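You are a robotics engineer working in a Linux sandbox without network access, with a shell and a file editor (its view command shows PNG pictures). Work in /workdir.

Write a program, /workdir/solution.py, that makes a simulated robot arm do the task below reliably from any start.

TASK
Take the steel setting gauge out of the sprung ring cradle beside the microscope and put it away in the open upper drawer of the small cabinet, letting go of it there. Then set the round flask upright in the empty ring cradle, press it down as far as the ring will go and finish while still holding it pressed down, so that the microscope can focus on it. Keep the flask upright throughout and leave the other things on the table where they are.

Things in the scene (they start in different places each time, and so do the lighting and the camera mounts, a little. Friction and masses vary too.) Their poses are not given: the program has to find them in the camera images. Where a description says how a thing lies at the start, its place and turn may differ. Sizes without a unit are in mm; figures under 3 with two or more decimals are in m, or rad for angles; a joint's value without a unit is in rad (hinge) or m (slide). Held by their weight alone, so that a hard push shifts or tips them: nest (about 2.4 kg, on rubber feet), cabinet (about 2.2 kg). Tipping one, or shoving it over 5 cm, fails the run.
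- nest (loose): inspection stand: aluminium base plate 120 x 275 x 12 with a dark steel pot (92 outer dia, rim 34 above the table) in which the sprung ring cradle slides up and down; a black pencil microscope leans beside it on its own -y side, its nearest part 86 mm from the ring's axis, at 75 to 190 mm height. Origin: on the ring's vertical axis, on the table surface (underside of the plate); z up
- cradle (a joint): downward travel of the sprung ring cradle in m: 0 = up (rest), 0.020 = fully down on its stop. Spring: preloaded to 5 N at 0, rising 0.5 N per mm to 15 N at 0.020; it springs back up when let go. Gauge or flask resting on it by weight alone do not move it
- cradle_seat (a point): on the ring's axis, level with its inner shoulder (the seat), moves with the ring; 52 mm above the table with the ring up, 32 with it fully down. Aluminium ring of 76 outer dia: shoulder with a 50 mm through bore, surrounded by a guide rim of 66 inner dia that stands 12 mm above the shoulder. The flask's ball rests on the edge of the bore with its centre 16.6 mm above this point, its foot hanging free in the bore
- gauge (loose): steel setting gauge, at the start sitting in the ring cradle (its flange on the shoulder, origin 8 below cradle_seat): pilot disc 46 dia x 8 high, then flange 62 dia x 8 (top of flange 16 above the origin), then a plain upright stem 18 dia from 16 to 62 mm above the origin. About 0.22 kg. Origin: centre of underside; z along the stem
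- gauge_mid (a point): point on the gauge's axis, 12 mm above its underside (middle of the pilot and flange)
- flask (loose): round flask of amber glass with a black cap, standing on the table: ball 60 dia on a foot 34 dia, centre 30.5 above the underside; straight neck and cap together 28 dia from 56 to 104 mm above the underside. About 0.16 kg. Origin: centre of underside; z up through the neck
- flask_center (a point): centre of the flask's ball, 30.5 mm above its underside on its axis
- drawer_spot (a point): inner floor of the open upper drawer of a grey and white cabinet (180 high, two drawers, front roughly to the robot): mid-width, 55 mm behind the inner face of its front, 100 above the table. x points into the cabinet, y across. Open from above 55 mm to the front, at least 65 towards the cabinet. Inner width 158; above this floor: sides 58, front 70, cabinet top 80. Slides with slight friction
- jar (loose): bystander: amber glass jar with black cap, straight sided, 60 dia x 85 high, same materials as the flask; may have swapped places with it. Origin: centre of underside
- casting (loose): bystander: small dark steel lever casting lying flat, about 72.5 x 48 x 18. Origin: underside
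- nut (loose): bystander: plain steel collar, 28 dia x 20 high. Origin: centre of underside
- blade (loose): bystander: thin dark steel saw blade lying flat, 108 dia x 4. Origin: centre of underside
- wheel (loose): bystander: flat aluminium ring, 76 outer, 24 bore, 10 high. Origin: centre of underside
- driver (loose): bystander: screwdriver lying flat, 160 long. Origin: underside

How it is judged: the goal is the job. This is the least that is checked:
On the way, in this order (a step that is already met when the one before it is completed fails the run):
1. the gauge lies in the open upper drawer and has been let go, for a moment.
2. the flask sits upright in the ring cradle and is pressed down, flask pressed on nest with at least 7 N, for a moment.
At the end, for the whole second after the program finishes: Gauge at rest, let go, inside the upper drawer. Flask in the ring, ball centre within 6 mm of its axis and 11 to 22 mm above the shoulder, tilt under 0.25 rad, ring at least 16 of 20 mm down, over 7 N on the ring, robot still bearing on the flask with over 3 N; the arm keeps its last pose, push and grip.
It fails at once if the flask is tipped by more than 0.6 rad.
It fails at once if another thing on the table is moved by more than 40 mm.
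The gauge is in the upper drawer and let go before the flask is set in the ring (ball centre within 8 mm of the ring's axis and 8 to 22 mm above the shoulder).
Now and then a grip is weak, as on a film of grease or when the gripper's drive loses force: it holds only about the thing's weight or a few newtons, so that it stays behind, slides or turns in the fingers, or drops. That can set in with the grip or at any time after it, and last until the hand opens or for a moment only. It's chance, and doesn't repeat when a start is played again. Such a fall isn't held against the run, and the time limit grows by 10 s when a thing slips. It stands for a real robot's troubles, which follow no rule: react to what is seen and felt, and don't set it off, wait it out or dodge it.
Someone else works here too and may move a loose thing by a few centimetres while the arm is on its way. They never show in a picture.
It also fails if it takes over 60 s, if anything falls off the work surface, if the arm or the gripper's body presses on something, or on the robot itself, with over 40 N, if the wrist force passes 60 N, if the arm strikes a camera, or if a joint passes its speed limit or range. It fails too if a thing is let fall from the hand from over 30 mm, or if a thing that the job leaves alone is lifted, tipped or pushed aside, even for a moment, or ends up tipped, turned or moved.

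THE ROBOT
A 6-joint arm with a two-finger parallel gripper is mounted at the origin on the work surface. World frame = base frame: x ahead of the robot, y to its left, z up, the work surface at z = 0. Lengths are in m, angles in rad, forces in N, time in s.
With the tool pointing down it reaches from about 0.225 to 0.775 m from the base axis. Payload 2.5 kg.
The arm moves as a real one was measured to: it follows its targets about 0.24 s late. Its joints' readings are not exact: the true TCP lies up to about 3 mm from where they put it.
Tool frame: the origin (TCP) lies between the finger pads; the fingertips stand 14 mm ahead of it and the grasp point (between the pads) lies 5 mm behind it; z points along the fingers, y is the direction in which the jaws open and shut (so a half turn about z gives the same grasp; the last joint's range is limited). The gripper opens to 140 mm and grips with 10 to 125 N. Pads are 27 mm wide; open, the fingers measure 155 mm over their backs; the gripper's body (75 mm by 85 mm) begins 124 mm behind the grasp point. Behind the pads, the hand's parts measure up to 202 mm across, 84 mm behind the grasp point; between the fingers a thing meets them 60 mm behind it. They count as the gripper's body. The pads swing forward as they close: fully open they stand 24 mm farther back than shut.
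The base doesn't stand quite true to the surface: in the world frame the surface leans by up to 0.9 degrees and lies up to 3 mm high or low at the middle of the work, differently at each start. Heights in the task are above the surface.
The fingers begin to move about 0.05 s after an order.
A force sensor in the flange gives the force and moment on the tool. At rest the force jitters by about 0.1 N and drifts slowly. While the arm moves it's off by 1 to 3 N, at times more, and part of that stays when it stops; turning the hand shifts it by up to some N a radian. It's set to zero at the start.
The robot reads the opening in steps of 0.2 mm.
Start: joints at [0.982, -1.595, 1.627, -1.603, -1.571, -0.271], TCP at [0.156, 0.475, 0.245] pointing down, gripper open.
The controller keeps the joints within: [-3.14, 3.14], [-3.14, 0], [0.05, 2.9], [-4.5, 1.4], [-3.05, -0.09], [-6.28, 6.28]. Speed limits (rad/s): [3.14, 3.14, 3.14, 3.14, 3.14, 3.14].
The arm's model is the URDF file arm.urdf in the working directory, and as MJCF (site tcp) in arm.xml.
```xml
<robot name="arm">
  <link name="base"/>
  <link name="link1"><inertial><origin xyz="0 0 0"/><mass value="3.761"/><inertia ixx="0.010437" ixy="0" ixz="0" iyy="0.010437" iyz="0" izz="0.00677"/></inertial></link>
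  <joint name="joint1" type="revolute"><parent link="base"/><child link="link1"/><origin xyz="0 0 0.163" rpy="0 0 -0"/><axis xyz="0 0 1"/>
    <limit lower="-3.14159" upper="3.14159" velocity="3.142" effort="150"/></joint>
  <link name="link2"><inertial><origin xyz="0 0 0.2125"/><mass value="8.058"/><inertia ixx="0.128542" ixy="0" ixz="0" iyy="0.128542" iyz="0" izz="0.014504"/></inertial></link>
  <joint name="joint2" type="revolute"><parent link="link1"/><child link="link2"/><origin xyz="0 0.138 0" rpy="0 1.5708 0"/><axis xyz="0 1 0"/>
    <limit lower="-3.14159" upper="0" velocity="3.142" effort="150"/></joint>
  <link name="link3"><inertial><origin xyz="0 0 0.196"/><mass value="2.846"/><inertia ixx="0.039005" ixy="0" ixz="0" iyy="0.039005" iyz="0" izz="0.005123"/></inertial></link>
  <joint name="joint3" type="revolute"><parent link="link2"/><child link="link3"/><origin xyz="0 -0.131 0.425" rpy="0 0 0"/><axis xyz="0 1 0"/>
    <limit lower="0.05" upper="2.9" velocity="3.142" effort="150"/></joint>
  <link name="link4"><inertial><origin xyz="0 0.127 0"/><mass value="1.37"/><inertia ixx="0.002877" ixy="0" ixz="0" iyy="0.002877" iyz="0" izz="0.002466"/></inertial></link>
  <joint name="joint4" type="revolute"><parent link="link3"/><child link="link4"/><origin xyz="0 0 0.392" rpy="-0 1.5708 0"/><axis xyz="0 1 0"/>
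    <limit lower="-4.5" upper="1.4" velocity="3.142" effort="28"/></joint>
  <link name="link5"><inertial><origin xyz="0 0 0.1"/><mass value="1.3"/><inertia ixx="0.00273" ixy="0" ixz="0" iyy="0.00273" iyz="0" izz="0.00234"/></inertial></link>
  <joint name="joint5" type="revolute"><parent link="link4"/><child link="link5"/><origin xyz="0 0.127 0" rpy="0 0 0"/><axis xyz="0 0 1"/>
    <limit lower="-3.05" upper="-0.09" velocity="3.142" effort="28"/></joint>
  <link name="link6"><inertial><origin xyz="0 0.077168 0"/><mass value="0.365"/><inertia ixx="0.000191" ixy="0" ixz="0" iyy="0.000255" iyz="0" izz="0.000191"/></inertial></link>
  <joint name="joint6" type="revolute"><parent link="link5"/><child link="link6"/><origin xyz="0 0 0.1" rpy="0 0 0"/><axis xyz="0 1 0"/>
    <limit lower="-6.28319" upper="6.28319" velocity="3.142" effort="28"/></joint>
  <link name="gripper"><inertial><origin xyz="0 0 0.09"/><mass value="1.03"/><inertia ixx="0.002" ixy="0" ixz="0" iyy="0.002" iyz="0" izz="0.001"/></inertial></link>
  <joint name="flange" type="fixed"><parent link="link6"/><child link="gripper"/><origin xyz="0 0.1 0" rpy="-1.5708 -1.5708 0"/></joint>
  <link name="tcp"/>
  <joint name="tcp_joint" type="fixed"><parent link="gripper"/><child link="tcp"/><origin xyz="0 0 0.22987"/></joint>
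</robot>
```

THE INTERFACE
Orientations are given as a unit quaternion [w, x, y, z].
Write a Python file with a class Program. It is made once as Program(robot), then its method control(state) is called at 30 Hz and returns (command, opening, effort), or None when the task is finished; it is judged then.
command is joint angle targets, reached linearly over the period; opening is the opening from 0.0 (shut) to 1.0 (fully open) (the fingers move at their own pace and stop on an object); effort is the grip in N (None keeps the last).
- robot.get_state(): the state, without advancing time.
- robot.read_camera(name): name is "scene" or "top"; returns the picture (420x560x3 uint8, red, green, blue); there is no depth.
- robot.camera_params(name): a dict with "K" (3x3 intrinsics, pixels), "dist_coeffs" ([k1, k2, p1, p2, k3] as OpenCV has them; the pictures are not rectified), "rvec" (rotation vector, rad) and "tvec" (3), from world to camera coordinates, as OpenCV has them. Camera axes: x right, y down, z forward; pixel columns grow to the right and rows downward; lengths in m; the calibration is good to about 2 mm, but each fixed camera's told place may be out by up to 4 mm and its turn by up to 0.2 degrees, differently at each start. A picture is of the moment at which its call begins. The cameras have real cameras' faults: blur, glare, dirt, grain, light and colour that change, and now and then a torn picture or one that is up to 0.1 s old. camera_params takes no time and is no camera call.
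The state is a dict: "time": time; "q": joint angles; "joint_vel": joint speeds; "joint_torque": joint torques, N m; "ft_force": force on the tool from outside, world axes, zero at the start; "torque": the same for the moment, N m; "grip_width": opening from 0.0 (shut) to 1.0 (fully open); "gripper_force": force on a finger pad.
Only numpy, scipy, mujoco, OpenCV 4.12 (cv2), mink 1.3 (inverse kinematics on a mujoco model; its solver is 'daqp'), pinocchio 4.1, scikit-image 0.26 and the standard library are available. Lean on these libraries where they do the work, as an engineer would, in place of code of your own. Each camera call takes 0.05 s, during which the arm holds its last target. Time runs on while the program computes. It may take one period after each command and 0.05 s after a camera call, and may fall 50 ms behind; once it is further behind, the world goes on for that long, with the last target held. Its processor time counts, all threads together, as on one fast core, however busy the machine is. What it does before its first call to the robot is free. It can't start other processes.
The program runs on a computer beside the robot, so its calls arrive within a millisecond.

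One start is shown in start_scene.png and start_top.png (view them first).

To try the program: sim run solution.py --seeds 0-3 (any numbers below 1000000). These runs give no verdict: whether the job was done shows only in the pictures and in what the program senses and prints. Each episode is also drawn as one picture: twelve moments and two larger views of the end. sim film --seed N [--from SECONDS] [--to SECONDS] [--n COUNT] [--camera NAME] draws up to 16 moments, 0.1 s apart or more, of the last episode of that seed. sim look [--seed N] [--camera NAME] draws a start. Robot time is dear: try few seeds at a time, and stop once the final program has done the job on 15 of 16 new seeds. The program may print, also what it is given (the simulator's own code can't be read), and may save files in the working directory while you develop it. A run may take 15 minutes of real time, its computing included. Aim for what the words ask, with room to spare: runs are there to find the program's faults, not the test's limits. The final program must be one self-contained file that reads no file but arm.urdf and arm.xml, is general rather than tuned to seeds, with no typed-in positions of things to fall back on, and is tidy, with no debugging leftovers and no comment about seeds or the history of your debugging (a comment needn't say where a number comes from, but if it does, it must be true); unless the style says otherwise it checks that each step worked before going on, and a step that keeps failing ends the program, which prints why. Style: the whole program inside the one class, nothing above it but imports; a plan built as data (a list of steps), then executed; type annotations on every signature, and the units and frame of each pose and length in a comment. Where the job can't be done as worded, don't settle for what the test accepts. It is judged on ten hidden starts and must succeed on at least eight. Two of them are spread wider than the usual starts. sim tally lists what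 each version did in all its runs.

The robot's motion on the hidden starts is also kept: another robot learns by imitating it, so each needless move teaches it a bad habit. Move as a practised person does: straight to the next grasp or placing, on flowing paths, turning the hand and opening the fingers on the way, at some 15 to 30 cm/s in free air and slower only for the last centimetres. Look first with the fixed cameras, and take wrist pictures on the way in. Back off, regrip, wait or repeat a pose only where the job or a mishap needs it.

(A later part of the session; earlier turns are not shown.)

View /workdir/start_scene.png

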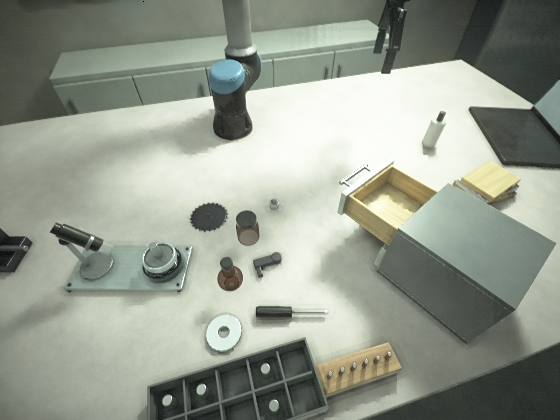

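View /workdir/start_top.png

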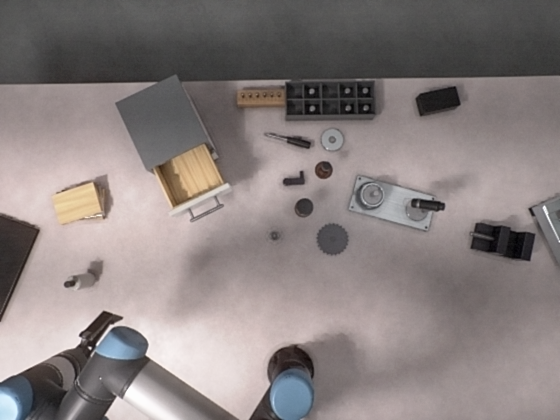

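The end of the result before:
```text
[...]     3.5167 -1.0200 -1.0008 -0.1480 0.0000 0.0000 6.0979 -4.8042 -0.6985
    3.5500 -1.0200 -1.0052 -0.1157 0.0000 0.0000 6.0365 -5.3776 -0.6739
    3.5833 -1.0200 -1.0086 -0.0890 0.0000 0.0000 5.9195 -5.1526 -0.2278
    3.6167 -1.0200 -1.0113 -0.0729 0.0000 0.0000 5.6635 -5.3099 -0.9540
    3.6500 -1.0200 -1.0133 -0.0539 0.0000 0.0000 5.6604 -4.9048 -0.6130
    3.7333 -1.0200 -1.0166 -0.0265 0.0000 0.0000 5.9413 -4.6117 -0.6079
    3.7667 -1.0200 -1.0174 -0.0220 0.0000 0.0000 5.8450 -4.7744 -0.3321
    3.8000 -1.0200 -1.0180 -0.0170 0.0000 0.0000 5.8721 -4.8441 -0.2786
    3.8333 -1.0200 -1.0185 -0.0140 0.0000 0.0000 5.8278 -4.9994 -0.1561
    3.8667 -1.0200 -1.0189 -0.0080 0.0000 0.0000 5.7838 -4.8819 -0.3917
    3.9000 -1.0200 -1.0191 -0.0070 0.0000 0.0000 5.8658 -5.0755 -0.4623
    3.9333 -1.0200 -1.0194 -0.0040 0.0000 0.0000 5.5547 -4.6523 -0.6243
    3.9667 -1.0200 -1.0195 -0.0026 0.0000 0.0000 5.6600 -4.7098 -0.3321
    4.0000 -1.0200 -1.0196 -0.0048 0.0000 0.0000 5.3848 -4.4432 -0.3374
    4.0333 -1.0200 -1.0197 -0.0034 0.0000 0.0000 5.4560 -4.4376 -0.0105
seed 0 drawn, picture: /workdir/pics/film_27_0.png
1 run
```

```bash
cd /workdir; cat > solution.py <<'E'
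from collections.abc import Generator
from typing import Any

import cv2
import mink
import mujoco
import numpy as np
from scipy import ndimage


class Program:
    """Puts the gauge away in the drawer, then presses the flask down in the ring cradle.

    Units are m, rad, N and s, and the frame is the world (base) frame, unless a comment says otherwise.
    A hand pose is [x, y, z, yaw]: the TCP, pointing down, with the jaws moving along the heading yaw.
    A place is [x, y, yaw]: a thing's origin on the table and the heading of its x axis.
    """

    Step = Generator[None, None, str | None]  # yields once a period; returns why it failed, or None

    CAMERAS = ("top", "scene")
    AREA = ((0.20, 0.80), (-0.54, 0.54))  # m, world x and y: the part of the table that is searched
    EDGE, DARK, WARM, COLD = range(4)  # outline marks: any edge, edge with a dark inside, amber or wood, neither
    SEEN = 0.35  # least outline score that counts as a sighting

    TICK = 1 / 60  # s, step of the path smoother
    LEAD = 0.13  # s, how far the targets run ahead to offset the arm's lag
    FAST, NEAR, SLOW = 0.28, 0.10, 0.03  # m/s: in free air, beside things, just before contact
    TURN = 1.3  # rad/s
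    STROKE = 0.140  # m, full opening
    TIP = 0.014  # m, fingertips below the TCP
    FIRM, LIGHT = 60.0, 15.0  # N, grips
    PRESS = 22.0  # N, push on the ring: its spring takes 15 at the stop

    # m: width where gripped, TCP above the underside when gripped, overall height, largest radius
    PARTS = {"gauge": {"width": 0.018, "hold": 0.045, "height": 0.062, "radius": 0.031},
             "flask": {"width": 0.028, "hold": 0.078, "height": 0.104, "radius": 0.030}}
    # m above the table
    GAUGE_IN_RING, FLASK_IN_RING, RIM, DRAWER_FLOOR = 0.044, 0.038, 0.064, 0.100

    def __init__(self, robot: Any) -> None:
        cv2.setNumThreads(1)
        self.robot = robot
        self.model = mujoco.MjModel.from_xml_path("arm.xml")
        self.sensed = mink.Configuration(self.model)
        self.aimed = mink.Configuration(self.model)
        self.task = mink.FrameTask("tcp", "site", position_cost=1.0, orientation_cost=1.0)
        self.limits = [mink.ConfigurationLimit(self.model)]
        self.window = np.hanning(26)[1:-1] / np.hanning(26).sum()
        self.cameras = {name: self._calibration(name) for name in self.CAMERAS}

        self.state = robot.get_state()
        self.aimed.update(self.state["q"])
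        self.hand = np.zeros(4)  # measured hand pose
        self._sense(self.state)
        self._hold(self.hand)
        self.opening, self.effort = self.STROKE, self.LIGHT  # m, N
        self.zero = np.zeros(3)  # N, world: force reading without contact
        self.forces = np.zeros((6, 3))
        self.places: dict[str, np.ndarray] = {}
        self.sightings: dict[str, dict[str, np.ndarray]] = {}  # each camera's own place of each thing
        self.bias = np.zeros(2)  # m, world: where the arm feels things minus where the cameras see them
        self.held: str | None = None
        self.gauge_in_ring = True

        self.plan = [
            {"name": "look over the table", "run": self._survey, "retry_from": 0},
            {"name": "take the gauge", "run": self._take_gauge, "retry_from": 1},
            {"name": "put the gauge in the drawer", "run": self._stow_gauge, "retry_from": 1},
            {"name": "take the flask", "run": self._take_flask, "retry_from": 3},
            {"name": "press the flask down in the ring", "run": self._seat_flask, "retry_from": 3},
        ]
        self.job = self._execute()

    def control(self, state: dict[str, Any]) -> tuple[np.ndarray, float, float] | None:
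        self._sense(state)
        self.forces = np.vstack([self.forces[1:], state["ft_force"]])
        try:
            next(self.job)
        except StopIteration:
            return None
        return self._joints(self.target), float(np.clip(self.opening / self.STROKE, 0, 1)), self.effort

    def _execute(self) -> Step:
        index, failures = 0, [0] * len(self.plan)
        while index < len(self.plan):
            step = self.plan[index]
            fault = yield from step["run"]()
            if fault is None:
                index += 1
                continue
            failures[index] += 1
            print(f"{self.now:.1f} s: could not {step['name']}: {fault}")
            if failures[index] == 1:
                print("Giving up: this step keeps failing.")
                return fault
            index = step["retry_from"]
        print(f"{self.now:.1f} s: done")
        return None

    # ---------------------------------------------------------------- steps

    def _survey(self) -> Step:
        views = {name: self._features(name, [self.robot.read_camera(name) for _ in range(2)]) for name in self.CAMERAS}
        for thing in ("nest", "drawer", "flask", "jar"):
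            score, place = self._find(thing, views)
            if score < self.SEEN:
                yield
                return f"the {thing} is not to be seen"
            self._settle(thing, views, place)
        yield
        self._hold(self.hand)
        return None

    def _take_gauge(self) -> Step:
        part = self.PARTS["gauge"]
        self.opening = 0.055
        yaw = self._nearest_yaw(self.places["nest"][2])
        fault = yield from self._travel("nest", self.GAUGE_IN_RING + part["hold"], yaw, 0.045)
        if fault:
            return fault
        fault = yield from self._grip("gauge")
        if fault:
            return fault
        jaws = np.array([np.cos(yaw), np.sin(yaw)])
        self.bias += jaws * (jaws @ (self.hand[:2] - self._spot("nest")))
        print("bias", self.bias)
        return None

    def _stow_gauge(self) -> Step:
        height = self.DRAWER_FLOOR + self.PARTS["gauge"]["hold"]
        yaw = self._nearest_yaw(self.places["drawer"][2] + np.pi / 2)
        fault = yield from self._travel("drawer", height + 0.016, yaw, 0.03, leave=0.035, stop=False)
        if fault:
            return fault
        fault = yield from self._touch(height - 0.025, 0.02)
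        if fault:
            return fault
        print("floor", self.hand[2] - height)
        yield from self._release(0.05)
        self.gauge_in_ring = False
        return None

    def _take_flask(self) -> Step:
        self.opening = 0.058
        yaw = self._nearest_yaw(self.places["nest"][2])
        fault = yield from self._travel("flask", self.PARTS["flask"]["hold"], yaw, 0.05, leave=0.04)
        if fault:
            return fault
        return (yield from self._grip("flask"))

    def _seat_flask(self) -> Step:
        height = self.FLASK_IN_RING + self.PARTS["flask"]["hold"]
        yaw = self._nearest_yaw(self.places["nest"][2])
        fault = yield from self._travel("nest", height + 0.02, yaw, 0.025, leave=0.025, stop=False)
        if fault:
            return fault
        fault = yield from self._touch(height - 0.025, self.SLOW)
        if fault:
            return fault
        first = self.hand[2]
        end, steady = self.now + 5, 0
        while steady < 8:
            force = self._force()
            speed = np.r_[0.002 * self._deadband(force[:2], 1.0), np.clip(0.0025 * (force[2] - self.PRESS), -0.025, 0.025), 0]
            self._hold(self.point + speed / 30)
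            steady = steady + 1 if abs(force[2] - self.PRESS) < 2.5 else 0
            if self.now > end:
                return "the push does not settle"
            yield
        print("seat", first - height, first - self.hand[2], self.hand[:2] - self._spot("nest"), self._force())
        return None

    # ---------------------------------------------------------------- hand

    def _grip(self, thing: str) -> Step:
        width = self.PARTS[thing]["width"]
        self.effort = self.LIGHT
        self._tare()
        jaws = np.array([np.cos(self.point[3]), np.sin(self.point[3]), 0, 0])
        end, steady = self.now + 2.5, 0
        while steady < 3 and self.now < end:
            self.opening = max(0.0, self.opening - (0.15 if self.opening > width + 0.014 else 0.05) / 30)
            side = self._force() @ jaws[:3]
            self._hold(self.point + jaws * np.clip(0.003 * self._deadband(side, 0.7), -0.02, 0.02) / 30)
            steady = steady + 1 if self.state["gripper_force"] > 4 and abs(side) < 2 else 0
            yield
        self.opening, self.effort = 0.0, self.FIRM
        yield from self._wait(0.1)
        if abs(self.width - width) > 0.005:
            return f"the fingers closed to {self.width * 1000:.0f} mm"
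        self.held = thing
        return None

    def _release(self, opening: float) -> Step:
        self.held, self.opening = None, opening
        end = self.now + 0.8
        while self.width < opening - 0.015 and self.now < end:
            yield
        return None

    def _lost(self) -> bool:
        return self.held is not None and self.width < self.PARTS[self.held]["width"] - 0.006

    def _tare(self) -> None:
        self.zero = self.forces.mean(axis=0)

    def _force(self) -> np.ndarray:
        return self.state["ft_force"] - self.zero

    @staticmethod
    def _deadband(value: np.ndarray, band: float) -> np.ndarray:
        return value - np.clip(value, -band, band)

    # ---------------------------------------------------------------- motion

    def _sense(self, state: dict[str, Any]) -> None:
        self.state, self.now, self.width = state, state["time"], state["grip_width"] * self.STROKE
        self.sensed.update(state["q"])
        tcp = self.sensed.get_transform_frame_to_world("tcp", "site").as_matrix()
        yaw = np.arctan2(tcp[1, 1], tcp[0, 1])
        self.hand = np.r_[tcp[:3, 3], self.hand[3] + (yaw - self.hand[3] + np.pi) % (2 * np.pi) - np.pi]

    def _joints(self, pose: np.ndarray) -> np.ndarray:
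        c, s = np.cos(pose[3]), np.sin(pose[3])
        turn = mink.SO3.from_matrix(np.array([[-s, c, 0], [c, s, 0], [0, 0, -1]]))
        self.task.set_target(mink.SE3.from_rotation_and_translation(turn, pose[:3]))
        for _ in range(3):
            self.aimed.integrate_inplace(mink.solve_ik(self.aimed, [self.task], 1.0, "daqp", 1e-6, limits=self.limits), 1.0)
        return self.aimed.q.copy()

    def _nearest_yaw(self, yaw: float) -> float:
        return self.point[3] + (yaw - self.point[3] + np.pi / 2) % np.pi - np.pi / 2

    def _hold(self, pose: np.ndarray) -> None:
        self.point, self.target = pose.copy(), pose.copy()
        self.trail = np.tile(pose, (len(self.window) + 1, 1))
        self.clock = self.now

    def _advance(self, route: list[tuple[np.ndarray, float]], ahead: float = 0.0) -> None:
        while self.clock < self.now + ahead + 1 / 30 - self.TICK / 2:
            self.clock += self.TICK
            left = self.TICK
            while route and left > 0:
                gap = route[0][0] - self.point
                need = max(np.linalg.norm(gap[:3]) / route[0][1], abs(gap[3]) / self.TURN)
                self.point = route.pop(0)[0] if need <= left else self.point + gap * left / need
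                left -= need
            self.trail = np.vstack([self.trail[1:], self.point])
        before, smooth = self.window @ self.trail[:-1], self.window @ self.trail[1:]
        self.target = smooth + self.LEAD * (smooth - before) / self.TICK

    def _wait(self, duration: float) -> Step:
        end = self.now + duration
        while self.now < end - 1e-3:
            self._advance([])
            yield
        return None

    def _spot(self, thing: str) -> np.ndarray:
        return self.places[thing][:2] + self.bias

    def _travel(self, thing: str, height: float, yaw: float, enter: float, leave: float = 0.0, stop: bool = True) -> Step:
        goal = np.r_[self._spot(thing), height, yaw]
        clear = self.point[2] + leave
        route = self._route(goal, enter, clear, thing)
        next_look = self.now + 0.4
        while route or (stop and np.linalg.norm(self.hand[:3] - goal[:3]) > 0.0015):
            look = self.now >= next_look
            self._advance(route, 1 / 60 if look else 0.0)
            yield
            if self._lost():
                return f"the {self.held} slipped out"
            if look:
                moved = self._follow(thing)
                next_look = self.now + 0.35
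                if moved:
                    goal = np.r_[self._spot(thing), height, yaw]
                    route = self._route(goal, enter, clear, thing)
        return None

    def _touch(self, lowest: float, speed: float) -> Step:
        route = [(np.r_[self.point[:2], lowest, self.point[3]], speed)]
        yield from self._creep(route)
        while self._force()[2] < 2.5:
            if not route:
                return "nothing was felt underneath"
            if self._lost():
                return f"the {self.held} slipped out"
            self._advance(route)
            yield
        self._hold(np.r_[self.point[:2], self.hand[2], self.point[3]])
        return None

    def _creep(self, route: list) -> Step:
        start = self.point[2]
        while self.hand[2] > start + 0.002:
            self._advance(route)
            yield
        self._tare()

    def _route(self, goal: np.ndarray, enter: float, clear: float, thing: str) -> list[tuple[np.ndarray, float]]:
        start = self.point
        share = np.linspace(0, 1, 41)
        poses = start + share[:, None] * (goal - start)
        floor = self._ceiling(poses, thing) 
        floor[0] = max(floor[0], clear, start[2])
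        floor[-1] = max(floor[-1], goal[2] + enter)
        knots = [0]
        while knots[-1] < len(share) - 1:
            i = knots[-1]
            slopes = (floor[i + 1:] - floor[i]) / (share[i + 1:] - share[i])
            knots.append(len(share) - 1 - int(slopes[::-1].argmax()))
        poses[:, 2] = floor
        route = [(np.r_[start[:2], max(clear, start[2]), start[3]], self.NEAR)]
        route += [(poses[i], self.FAST) for i in knots]
        return route + [(goal + [0, 0, enter, 0], self.FAST), (goal, self.NEAR)]

    def _obstacles(self) -> dict[str, np.ndarray]:
        def block(thing: str, xs: tuple, ys: tuple, top: float) -> np.ndarray:
            x, y = np.meshgrid(*(np.linspace(a, b, 2 + int((b - a) / 0.02)) for a, b in (xs, ys)))
            return self._posed(np.c_[x.ravel(), y.ravel(), np.full(x.size, top)], self.places[thing])

        def disc(thing: str, radius: float, top: float) -> np.ndarray:
            return self._posed(self._arc(np.array([0, 0, top]), radius, 12, 0)[:, :3], self.places[thing])
        out = {"cabinet": block("drawer", (-0.115, 0.33), (-0.10, 0.10), 0.180),
               "microscope": block("nest", (-0.02, 0.02), (-0.20, -0.086), 0.190),
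               "ring": disc("nest", 0.04, self.RIM), "jar": disc("jar", 0.03, 0.085)}
        if self.held != "flask":
            out["flask"] = disc("flask", 0.025, 0.104)
        return out

    def _ceiling(self, poses: np.ndarray, thing: str, margin: float = 0.02) -> np.ndarray:
        points = np.vstack(list(self._obstacles().values()))
        gap = points[None, :, :2] - poses[:, None, :2]
        c, s = np.cos(poses[:, 3:]), np.sin(poses[:, 3:])
        along, across = np.abs(gap[..., 0] * c + gap[..., 1] * s), np.abs(gap[..., 1] * c - gap[..., 0] * s)
        # m, tool frame: half length along the jaws, half width, underside above the TCP
        boxes = [(self.opening / 2 + 0.03, 0.014, -self.TIP), (0.101, 0.02, 0.045), (0.045, 0.045, 0.06)]
        if self.held:
            part = self.PARTS[self.held]
            boxes.append((part["radius"], part["radius"], -part["hold"]))
        need = [np.where((along < a + margin) & (across < b + margin), points[:, 2], 0.02).max(axis=1) - z for a, b, z in boxes]
        return np.max(need, axis=0) + margin

    # ---------------------------------------------------------------- vision

    def _calibration(self, name: str) -> dict[str, Any]:
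        given = self.robot.camera_params(name)
        turn = cv2.Rodrigues(given["rvec"])[0]
        return {"eye": -turn.T @ given["tvec"],  # m, world
                "matrix": given["K"] @ np.c_[turn, given["tvec"]],  # world to rectified pixels
                "maps": cv2.initUndistortRectifyMap(given["K"], given["dist_coeffs"], None, given["K"], (560, 420), cv2.CV_16SC2)}

    def _features(self, name: str, pictures: list[np.ndarray]) -> np.ndarray:
        rgb = cv2.remap(np.mean(pictures, axis=0, dtype=np.float32), *self.cameras[name]["maps"], cv2.INTER_LINEAR, borderMode=cv2.BORDER_REPLICATE)
        log = cv2.log(cv2.GaussianBlur(rgb, (0, 0), 0.7) + 12)
        grey = cv2.transform(log, np.array([[0.2, 0.5, 0.3]]))
        gx, gy = cv2.Sobel(grey, -1, 1, 0, scale=1 / 8), cv2.Sobel(grey, -1, 0, 1, scale=1 / 8)
        norm = cv2.sqrt(gx * gx + gy * gy + 0.04 ** 2)
        warm = log[..., 0] - log[..., 2]
        small = cv2.resize(warm, None, fx=1 / 8, fy=1 / 8, interpolation=cv2.INTER_AREA)
        cast = cv2.medianBlur(np.clip(small * 100 + 128, 0, 255).astype(np.uint8), 25).astype(np.float32)
        warm -= (cv2.resize(cast, warm.shape[::-1]) - 128) / 100
        return cv2.merge([gx / norm, gy / norm, np.clip(warm / 0.3, 0, 1)])

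    @staticmethod
    def _posed(points: np.ndarray, place: np.ndarray) -> np.ndarray:
        c, s = np.cos(place[2]), np.sin(place[2])
        return points @ np.array([[c, s, 0], [-s, c, 0], [0, 0, 1]]) + [place[0], place[1], 0]

    def _pixels(self, name: str, points: np.ndarray) -> np.ndarray:
        matrix = self.cameras[name]["matrix"]
        scaled = points @ matrix[:, :3].T + matrix[:, 3]
        return scaled[..., :2] / scaled[..., 2:]

    @staticmethod
    def _line(start: Any, end: Any, count: int, mark: int) -> np.ndarray:
        start, span = np.array(start, float), np.subtract(end, start)
        share = (np.arange(count)[:, None] + 0.5) / count
        return np.c_[start + share * span, np.tile(span / np.linalg.norm(span), (count, 1)), np.full(count, mark)]

    @staticmethod
    def _arc(centre: Any, radius: float, count: int, mark: int, u: Any = (1, 0, 0), v: Any = (0, 1, 0), half: float = np.pi) -> np.ndarray:
        angle = ((np.arange(count)[:, None] + 0.5) / count * 2 - 1) * half
        c, s = np.cos(angle), np.sin(angle)
        return np.c_[centre + radius * (c * u + s * v), c * v - s * u, np.full(count, mark)]

    def _outline(self, thing: str, ray: np.ndarray) -> np.ndarray:
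        line, arc = self._line, self._arc
        edge, dark, warm, cold = self.EDGE, self.DARK, self.WARM, self.COLD
        z = np.array([0.0, 0.0, 1.0])
        near = np.r_[ray[:2], 0] / np.linalg.norm(ray[:2])
        side = np.array([-near[1], near[0], 0])
        up = np.cross(ray, side)
        steep = ray[2] > 0.9

        def walls(radius: float, low: float, high: float, count: int) -> list[np.ndarray]:
            return [] if steep else [line(radius * side + low * z, radius * side + high * z, count, dark),
                                     line(-radius * side + high * z, -radius * side + low * z, count, dark)]

        if thing == "flask":
            marks = [arc(30.5 * z, 30, 24, dark, -up, side, np.pi if steep else 2.5), arc(30.5 * z, 22, 8, warm, -up, side, 2.0),
                     arc(104 * z, 14, 8, dark, -near, -side, np.pi if steep else 1.6), *walls(14, 66, 102, 4)]
        elif thing == "jar":
            marks = [arc(85 * z, 27, 16, dark, -near, -side, 1.6), arc(0 * z, 30, 12, dark, near, side, 1.6),
                     arc(85 * z, 18, 6, cold), *walls(30, 3, 68, 5)]
        elif thing in ("ring", "nest"):
            marks = [arc(64 * z, 38, 16, edge), arc(64 * z, 33, 12, edge), arc(12 * z, 46, 12, dark, near, side, 1.6), *walls(46, 14, 34, 2)]
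            if steep:
                marks.append(arc(34 * z, 46, 8, dark, -near, -side, 1.6))
            if thing == "nest":
                corners = [(60, 53, 12), (-60, 53, 12), (-60, -222, 12), (60, -222, 12)]
                marks += [line(corners[i - 1], corners[i], count, edge) for i, count in enumerate((8, 4, 8, 3))]
                marks += [arc(np.array([x, y, 13]), 4.5, 4, dark) for x in (-50, 50) for y in (43, -212)]
                lens, tail = np.array([0, -118, 113]), np.array([0, -172, 163])
                girth = np.cross(tail - lens, ray)
                girth *= 15 / np.linalg.norm(girth)
                marks += [line(lens + girth, tail + girth, 6, dark), line(tail - girth, lens - girth, 6, dark)]
        else:
            marks = [line((x, -95, 170), (x, 95, 170), 10, edge) for x in (-65, -77)]
            for s in (-1, 1):
                marks += [line((-60, 85 * s, 158), (50, 85 * s, 158), 8, edge), line((-77, 95 * s, 170), (-65, 95 * s, 170), 2, edge),
                          line((100, 99 * s, 180), (280, 99 * s, 180), 8, edge),
                          line((-55, 76 * s, 158), (45, 76 * s, 158), 5, warm), line((-55, 35 * s, 158), (45, 35 * s, 158), 3, warm)]
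            marks += [line((-56, -70, 158), (-56, 70, 158), 6, warm), line((-73, -80, 170), (-73, 80, 170), 6, cold),
                      line((120, -80, 180), (120, 80, 180), 5, cold), line((-55, 97, 158), (45, 97, 158), 4, cold),
                      line((-111, -50, 140), (-111, 50, 140), 5, edge)]
        return np.vstack(marks) * [1e-3, 1e-3, 1e-3, 1, 1, 1, 1]

    def _match(self, thing: str, name: str, view: np.ndarray, place: np.ndarray, shifts: np.ndarray) -> np.ndarray:
        camera, heading = self.cameras[name], np.array([0, 0, place[2]])
        ray = self._posed(camera["eye"] - [place[0], place[1], 0], -heading)
        marks = self._outline(thing, ray / np.linalg.norm(ray))
        points, mark = self._posed(marks[:, :3], place), marks[:, 6]
        tangent = self._pixels(name, points + 0.002 * self._posed(marks[:, 3:6], heading)) - self._pixels(name, points)
        tx, ty = (tangent / np.linalg.norm(tangent, axis=1, keepdims=True)).astype(np.float32).T[..., None]
        base = (points @ camera["matrix"][:, :3].T + camera["matrix"][:, 3]).astype(np.float32)
        offset = (shifts @ camera["matrix"][:, :2].T).astype(np.float32)
        u, v, w = (base[:, i, None] + offset[:, i] for i in range(3))
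        gx, gy, warm = cv2.split(cv2.remap(view, u / w, v / w, cv2.INTER_LINEAR))
        outward, askew = gy * tx - gx * ty, np.abs(gx * tx + gy * ty)
        return (np.abs(outward[mark == self.EDGE]).sum(0) + outward[mark == self.DARK].sum(0) - 0.7 * askew[mark <= self.DARK].sum(0)
                + warm[mark == self.WARM].sum(0) - warm[mark == self.COLD].sum(0)) / len(marks)

    @staticmethod
    def _grid(span: float, step: float) -> np.ndarray:
        ticks = np.arange(-round(span / step), round(span / step) + 1) * step
        return np.stack(np.meshgrid(ticks, ticks, indexing="ij"), axis=-1)

    def _search(self, thing: str, views: dict[str, np.ndarray], place: np.ndarray, span: float, step: float, turns: Any = (0.0,)) -> tuple[float, np.ndarray]:
        grid, best = self._grid(span, step), (-np.inf, place)
        shifts = grid.reshape(-1, 2)
        for turn in turns:
            maps = [self._match(thing, name, view, place + [0, 0, turn], shifts).reshape(grid.shape[:2]) for name, view in views.items()]
            scores = np.mean(maps[:1] + [cv2.dilate(other, np.ones((3, 3))) for other in maps[1:]], axis=0)
            if scores.max() > best[0]:
                best = (float(scores.max()), place + np.r_[shifts[scores.argmax()], turn])
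        return best

    def _candidates(self, thing: str, top: np.ndarray, step: float, count: int) -> list[np.ndarray]:
        tile, peaks = 0.12, []
        grid = self._grid(tile / 2, step)
        for x in np.arange(self.AREA[0][0] + tile / 2, self.AREA[0][1], tile):
            for y in np.arange(self.AREA[1][0] + tile / 2, self.AREA[1][1], tile):
                place = np.array([x, y, np.arctan2(y, x)])
                scores = self._match(thing, "top", top, place, grid.reshape(-1, 2)).reshape(grid.shape[:2])
                best = scores == ndimage.maximum_filter(scores, 9)
                peaks += [(score, *(place + [*shift, 0])) for score, shift in zip(scores[best], grid[best])]
        return [np.array(peak[1:]) for peak in sorted(peaks, reverse=True)[:count]]

    @staticmethod
    def _best(fits: list[tuple[float, np.ndarray]], count: int) -> list[tuple[float, np.ndarray]]:
        return [fits[i] for i in np.argsort([-score for score, _ in fits])[:count]]

    def _find(self, thing: str, views: dict[str, np.ndarray]) -> tuple[float, np.ndarray]:
        top = {"top": views["top"]}
        if thing == "nest":
            rings = [self._search("ring", views, place, 0.008, 0.004) for place in self._candidates("ring", views["top"], 0.005, 10)]
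            fits = [self._search(thing, top, place, 0.004, 0.004, np.arange(-np.pi, np.pi, 0.08)) for _, place in self._best(rings, 3)]
        elif thing == "drawer":
            fits = [self._search(thing, top, place, 0.04, 0.005, np.arange(-0.96, 0.97, 0.08)) for place in self._candidates(thing, views["top"], 0.015, 3)]
        else:
            fits = [self._search(thing, views, place, 0.012, 0.004) for place in self._candidates(thing, views["top"], 0.005, 10)]
        turns = np.arange(-0.06, 0.061, 0.02) if thing in ("nest", "drawer") else (0.0,)
        return self._search(thing, views, self._best(fits, 1)[0][1], 0.012, 0.004, turns)

    def _settle(self, thing: str, views: dict[str, np.ndarray], place: np.ndarray) -> None:
        self.sightings[thing] = {name: self._search(thing, {name: view}, place, 0.015, 0.001)[1] for name, view in views.items()}
        weight, total = np.diag([0.0, 0.0, 1.5]), np.zeros(3)
        for name, sighting in self.sightings[thing].items():
            point = np.r_[sighting[:2], 0]
            ray = self.cameras[name]["eye"] - point
            across = np.eye(3) - np.outer(ray, ray) / (ray @ ray)
            weight, total = weight + across, total + across @ point
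        self.places[thing] = np.r_[np.linalg.solve(weight, total)[:2], place[2]]

    def _follow(self, thing: str) -> bool:
        view = {"scene": self._features("scene", [self.robot.read_camera("scene")])}
        self._sense(self.robot.get_state())
        last = self.sightings[thing]["scene"]
        turns = np.arange(-0.24, 0.25, 0.08) if thing in ("nest", "drawer") else (0.0,)
        _, place = self._search(thing, view, last, 0.06, 0.004, turns)
        score, place = self._search(thing, view, place, 0.006, 0.001, np.array(turns) / 4)
        print("look", round(self.now, 2), thing, round(score, 2), np.round((place - last) * 1000), np.round(self.hand, 3))
        if score < self.SEEN or np.linalg.norm(place[:2] - last[:2]) < 0.005:
            return False
        self.places[thing] = self.places[thing] + place - last
        self.sightings[thing]["scene"] = place
        return True
E
cat > wrap.txt <<'E'


import pickle as _pk, time as _tm, os as _os
_Base = Program
class _Robot:
    def __init__(s, r): s.r=r; s.pics=[]
    def get_state(s): return s.r.get_state()
    def camera_params(s,n): return s.r.camera_params(n)
    def read_camera(s,n):
        st=s.r.get_state(); im=s.r.read_camera(n); s.pics.append((st['time'],n,im,st['q'])); return im
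class Program(_Base):
    def __init__(s, robot):
        s.log=[]; super().__init__(_Robot(robot))
    def control(s, st):
        try: out=super().control(st)
        except Exception:
            import traceback; print(traceback.format_exc()); out=None
        s.log.append([s.now,*s.hand,*s.target,s.width,s.opening,st['gripper_force'],*st['ft_force'],*s.zero,*st['torque']])
        if out is None or int(st['time']*30)%150==149:
            if out is None: _pk.dump(dict(log=np.array(s.log),pics=s.robot.pics,params={n:s.robot.camera_params(n) for n in s.CAMERAS},places=s.places),open('/workdir/data/last_%s.pk'%_tm.time_ns(),'wb'))
        return out
E
cat > dev.sh <<'E'
#!/bin/bash
cd /workdir; cat solution.py $EXTRA wrap.txt > dev.py
for s in "$@"; do sim run dev.py --seeds $s; for f in data/last_*.pk; do [ -f $f ] && mv $f data/r$s.pk; done; done
E
chmod +x dev.sh
cat > show.py <<'E'
import pickle,sys,numpy as np
d=pickle.load(open(f'data/r{sys.argv[1]}.pk','rb'));a,b=float(sys.argv[2]),float(sys.argv[3]);k=int(sys.argv[4]) if len(sys.argv)>4 else 1
for l in [l for l in d['log'] if a<=l[0]<=b][::k]:
    print('%5.2f | %6.1f %6.1f %6.1f %5.2f | tz %6.1f | w %5.1f %5.1f g %5.1f | F %5.1f %5.1f %5.1f | dF %5.1f %5.1f %5.1f'%(l[0],*(l[1:4]*1e3),l[4],l[7]*1e3,l[9]*1e3,l[10]*1e3,l[11],*l[12:15],*(l[12:15]-l[15:18])))
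E
time ./dev.sh 0
```

```text
seed 0: ran (19.13 s, 0.29 s of it while the program computed)
  peaks (forces smoothed over 0.04 s; joint_speed as a share of its limit): {'wrist_N': 60.53, 'joint_speed': 0.46}
  printed:
    look 1.01 nest 0.65 [0. 0. 0.] [ 0.187  0.431  0.242 -0.316]
    look 1.46 nest 0.64 [1. 0. 0.] [ 0.256  0.326  0.234 -0.312]
    look 1.91 nest 0.63 [1. 0. 0.] [ 0.325  0.221  0.226 -0.308]
    look 2.36 nest 0.62 [1. 0. 0.] [ 0.394  0.116  0.219 -0.304]
    look 2.81 nest 0.64 [1. 0. 0.] [ 0.462  0.012  0.203 -0.3  ]
    look 3.26 nest 0.66 [0. 0. 0.] [ 0.529 -0.091  0.174 -0.296]
    look 3.71 nest 0.64 [0. 0. 0.] [ 0.596 -0.194  0.145 -0.292]
    look 4.16 nest 0.62 [1. 1. 0.] [ 0.618 -0.229  0.104 -0.291]
    bias [ 2.22311961e-05 -6.65650620e-06]
    look 5.54 drawer 0.67 [0. 0. 0.] [ 0.617 -0.228  0.111 -0.292]
    look 5.99 drawer 0.66 [0. 0. 0.] [ 0.601 -0.155  0.17  -0.45 ]
    look 6.44 drawer 0.67 [0. 0. 0.] [ 0.573 -0.039  0.211 -0.703]
    look 6.89 drawer 0.64 [-1.  0.  0.] [ 0.545  0.078  0.244 -0.959]
    look 7.34 drawer 0.52 [0. 0. 0.] [ 0.517  0.197  0.242 -1.217]
    floor 0.003743114623602384
    look 9.19 flask 0.88 [-1.  0.  0.] [ 0.511  0.216  0.192 -1.258]
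    look 9.64 flask 0.91 [0. 0. 0.] [ 0.537  0.123  0.214 -0.947]
    look 10.09 flask 0.9 [0. 0. 0.] [ 0.568  0.008  0.188 -0.562]
    look 10.54 flask 0.74 [-2. -1.  0.] [ 0.589 -0.072  0.123 -0.296]
    look 10.99 flask 0.54 [-1.  0.  0.] [ 0.588 -0.073  0.081 -0.291]
    look 12.11 nest 0.63 [1. 1. 0.] [ 0.588 -0.074  0.098 -0.291]
    look 12.56 nest 0.65 [1. 0. 0.] [ 0.604 -0.151  0.161 -0.291]
    18.9 s: could not press the flask down in the ring: the push does not settle
    Giving up: this step keeps failing.
seed 0 drawn, picture: /workdir/pics/film_28_0.png
1 run

real	0m42.957s
user	0m0.035s
sys	0m0.014s
```

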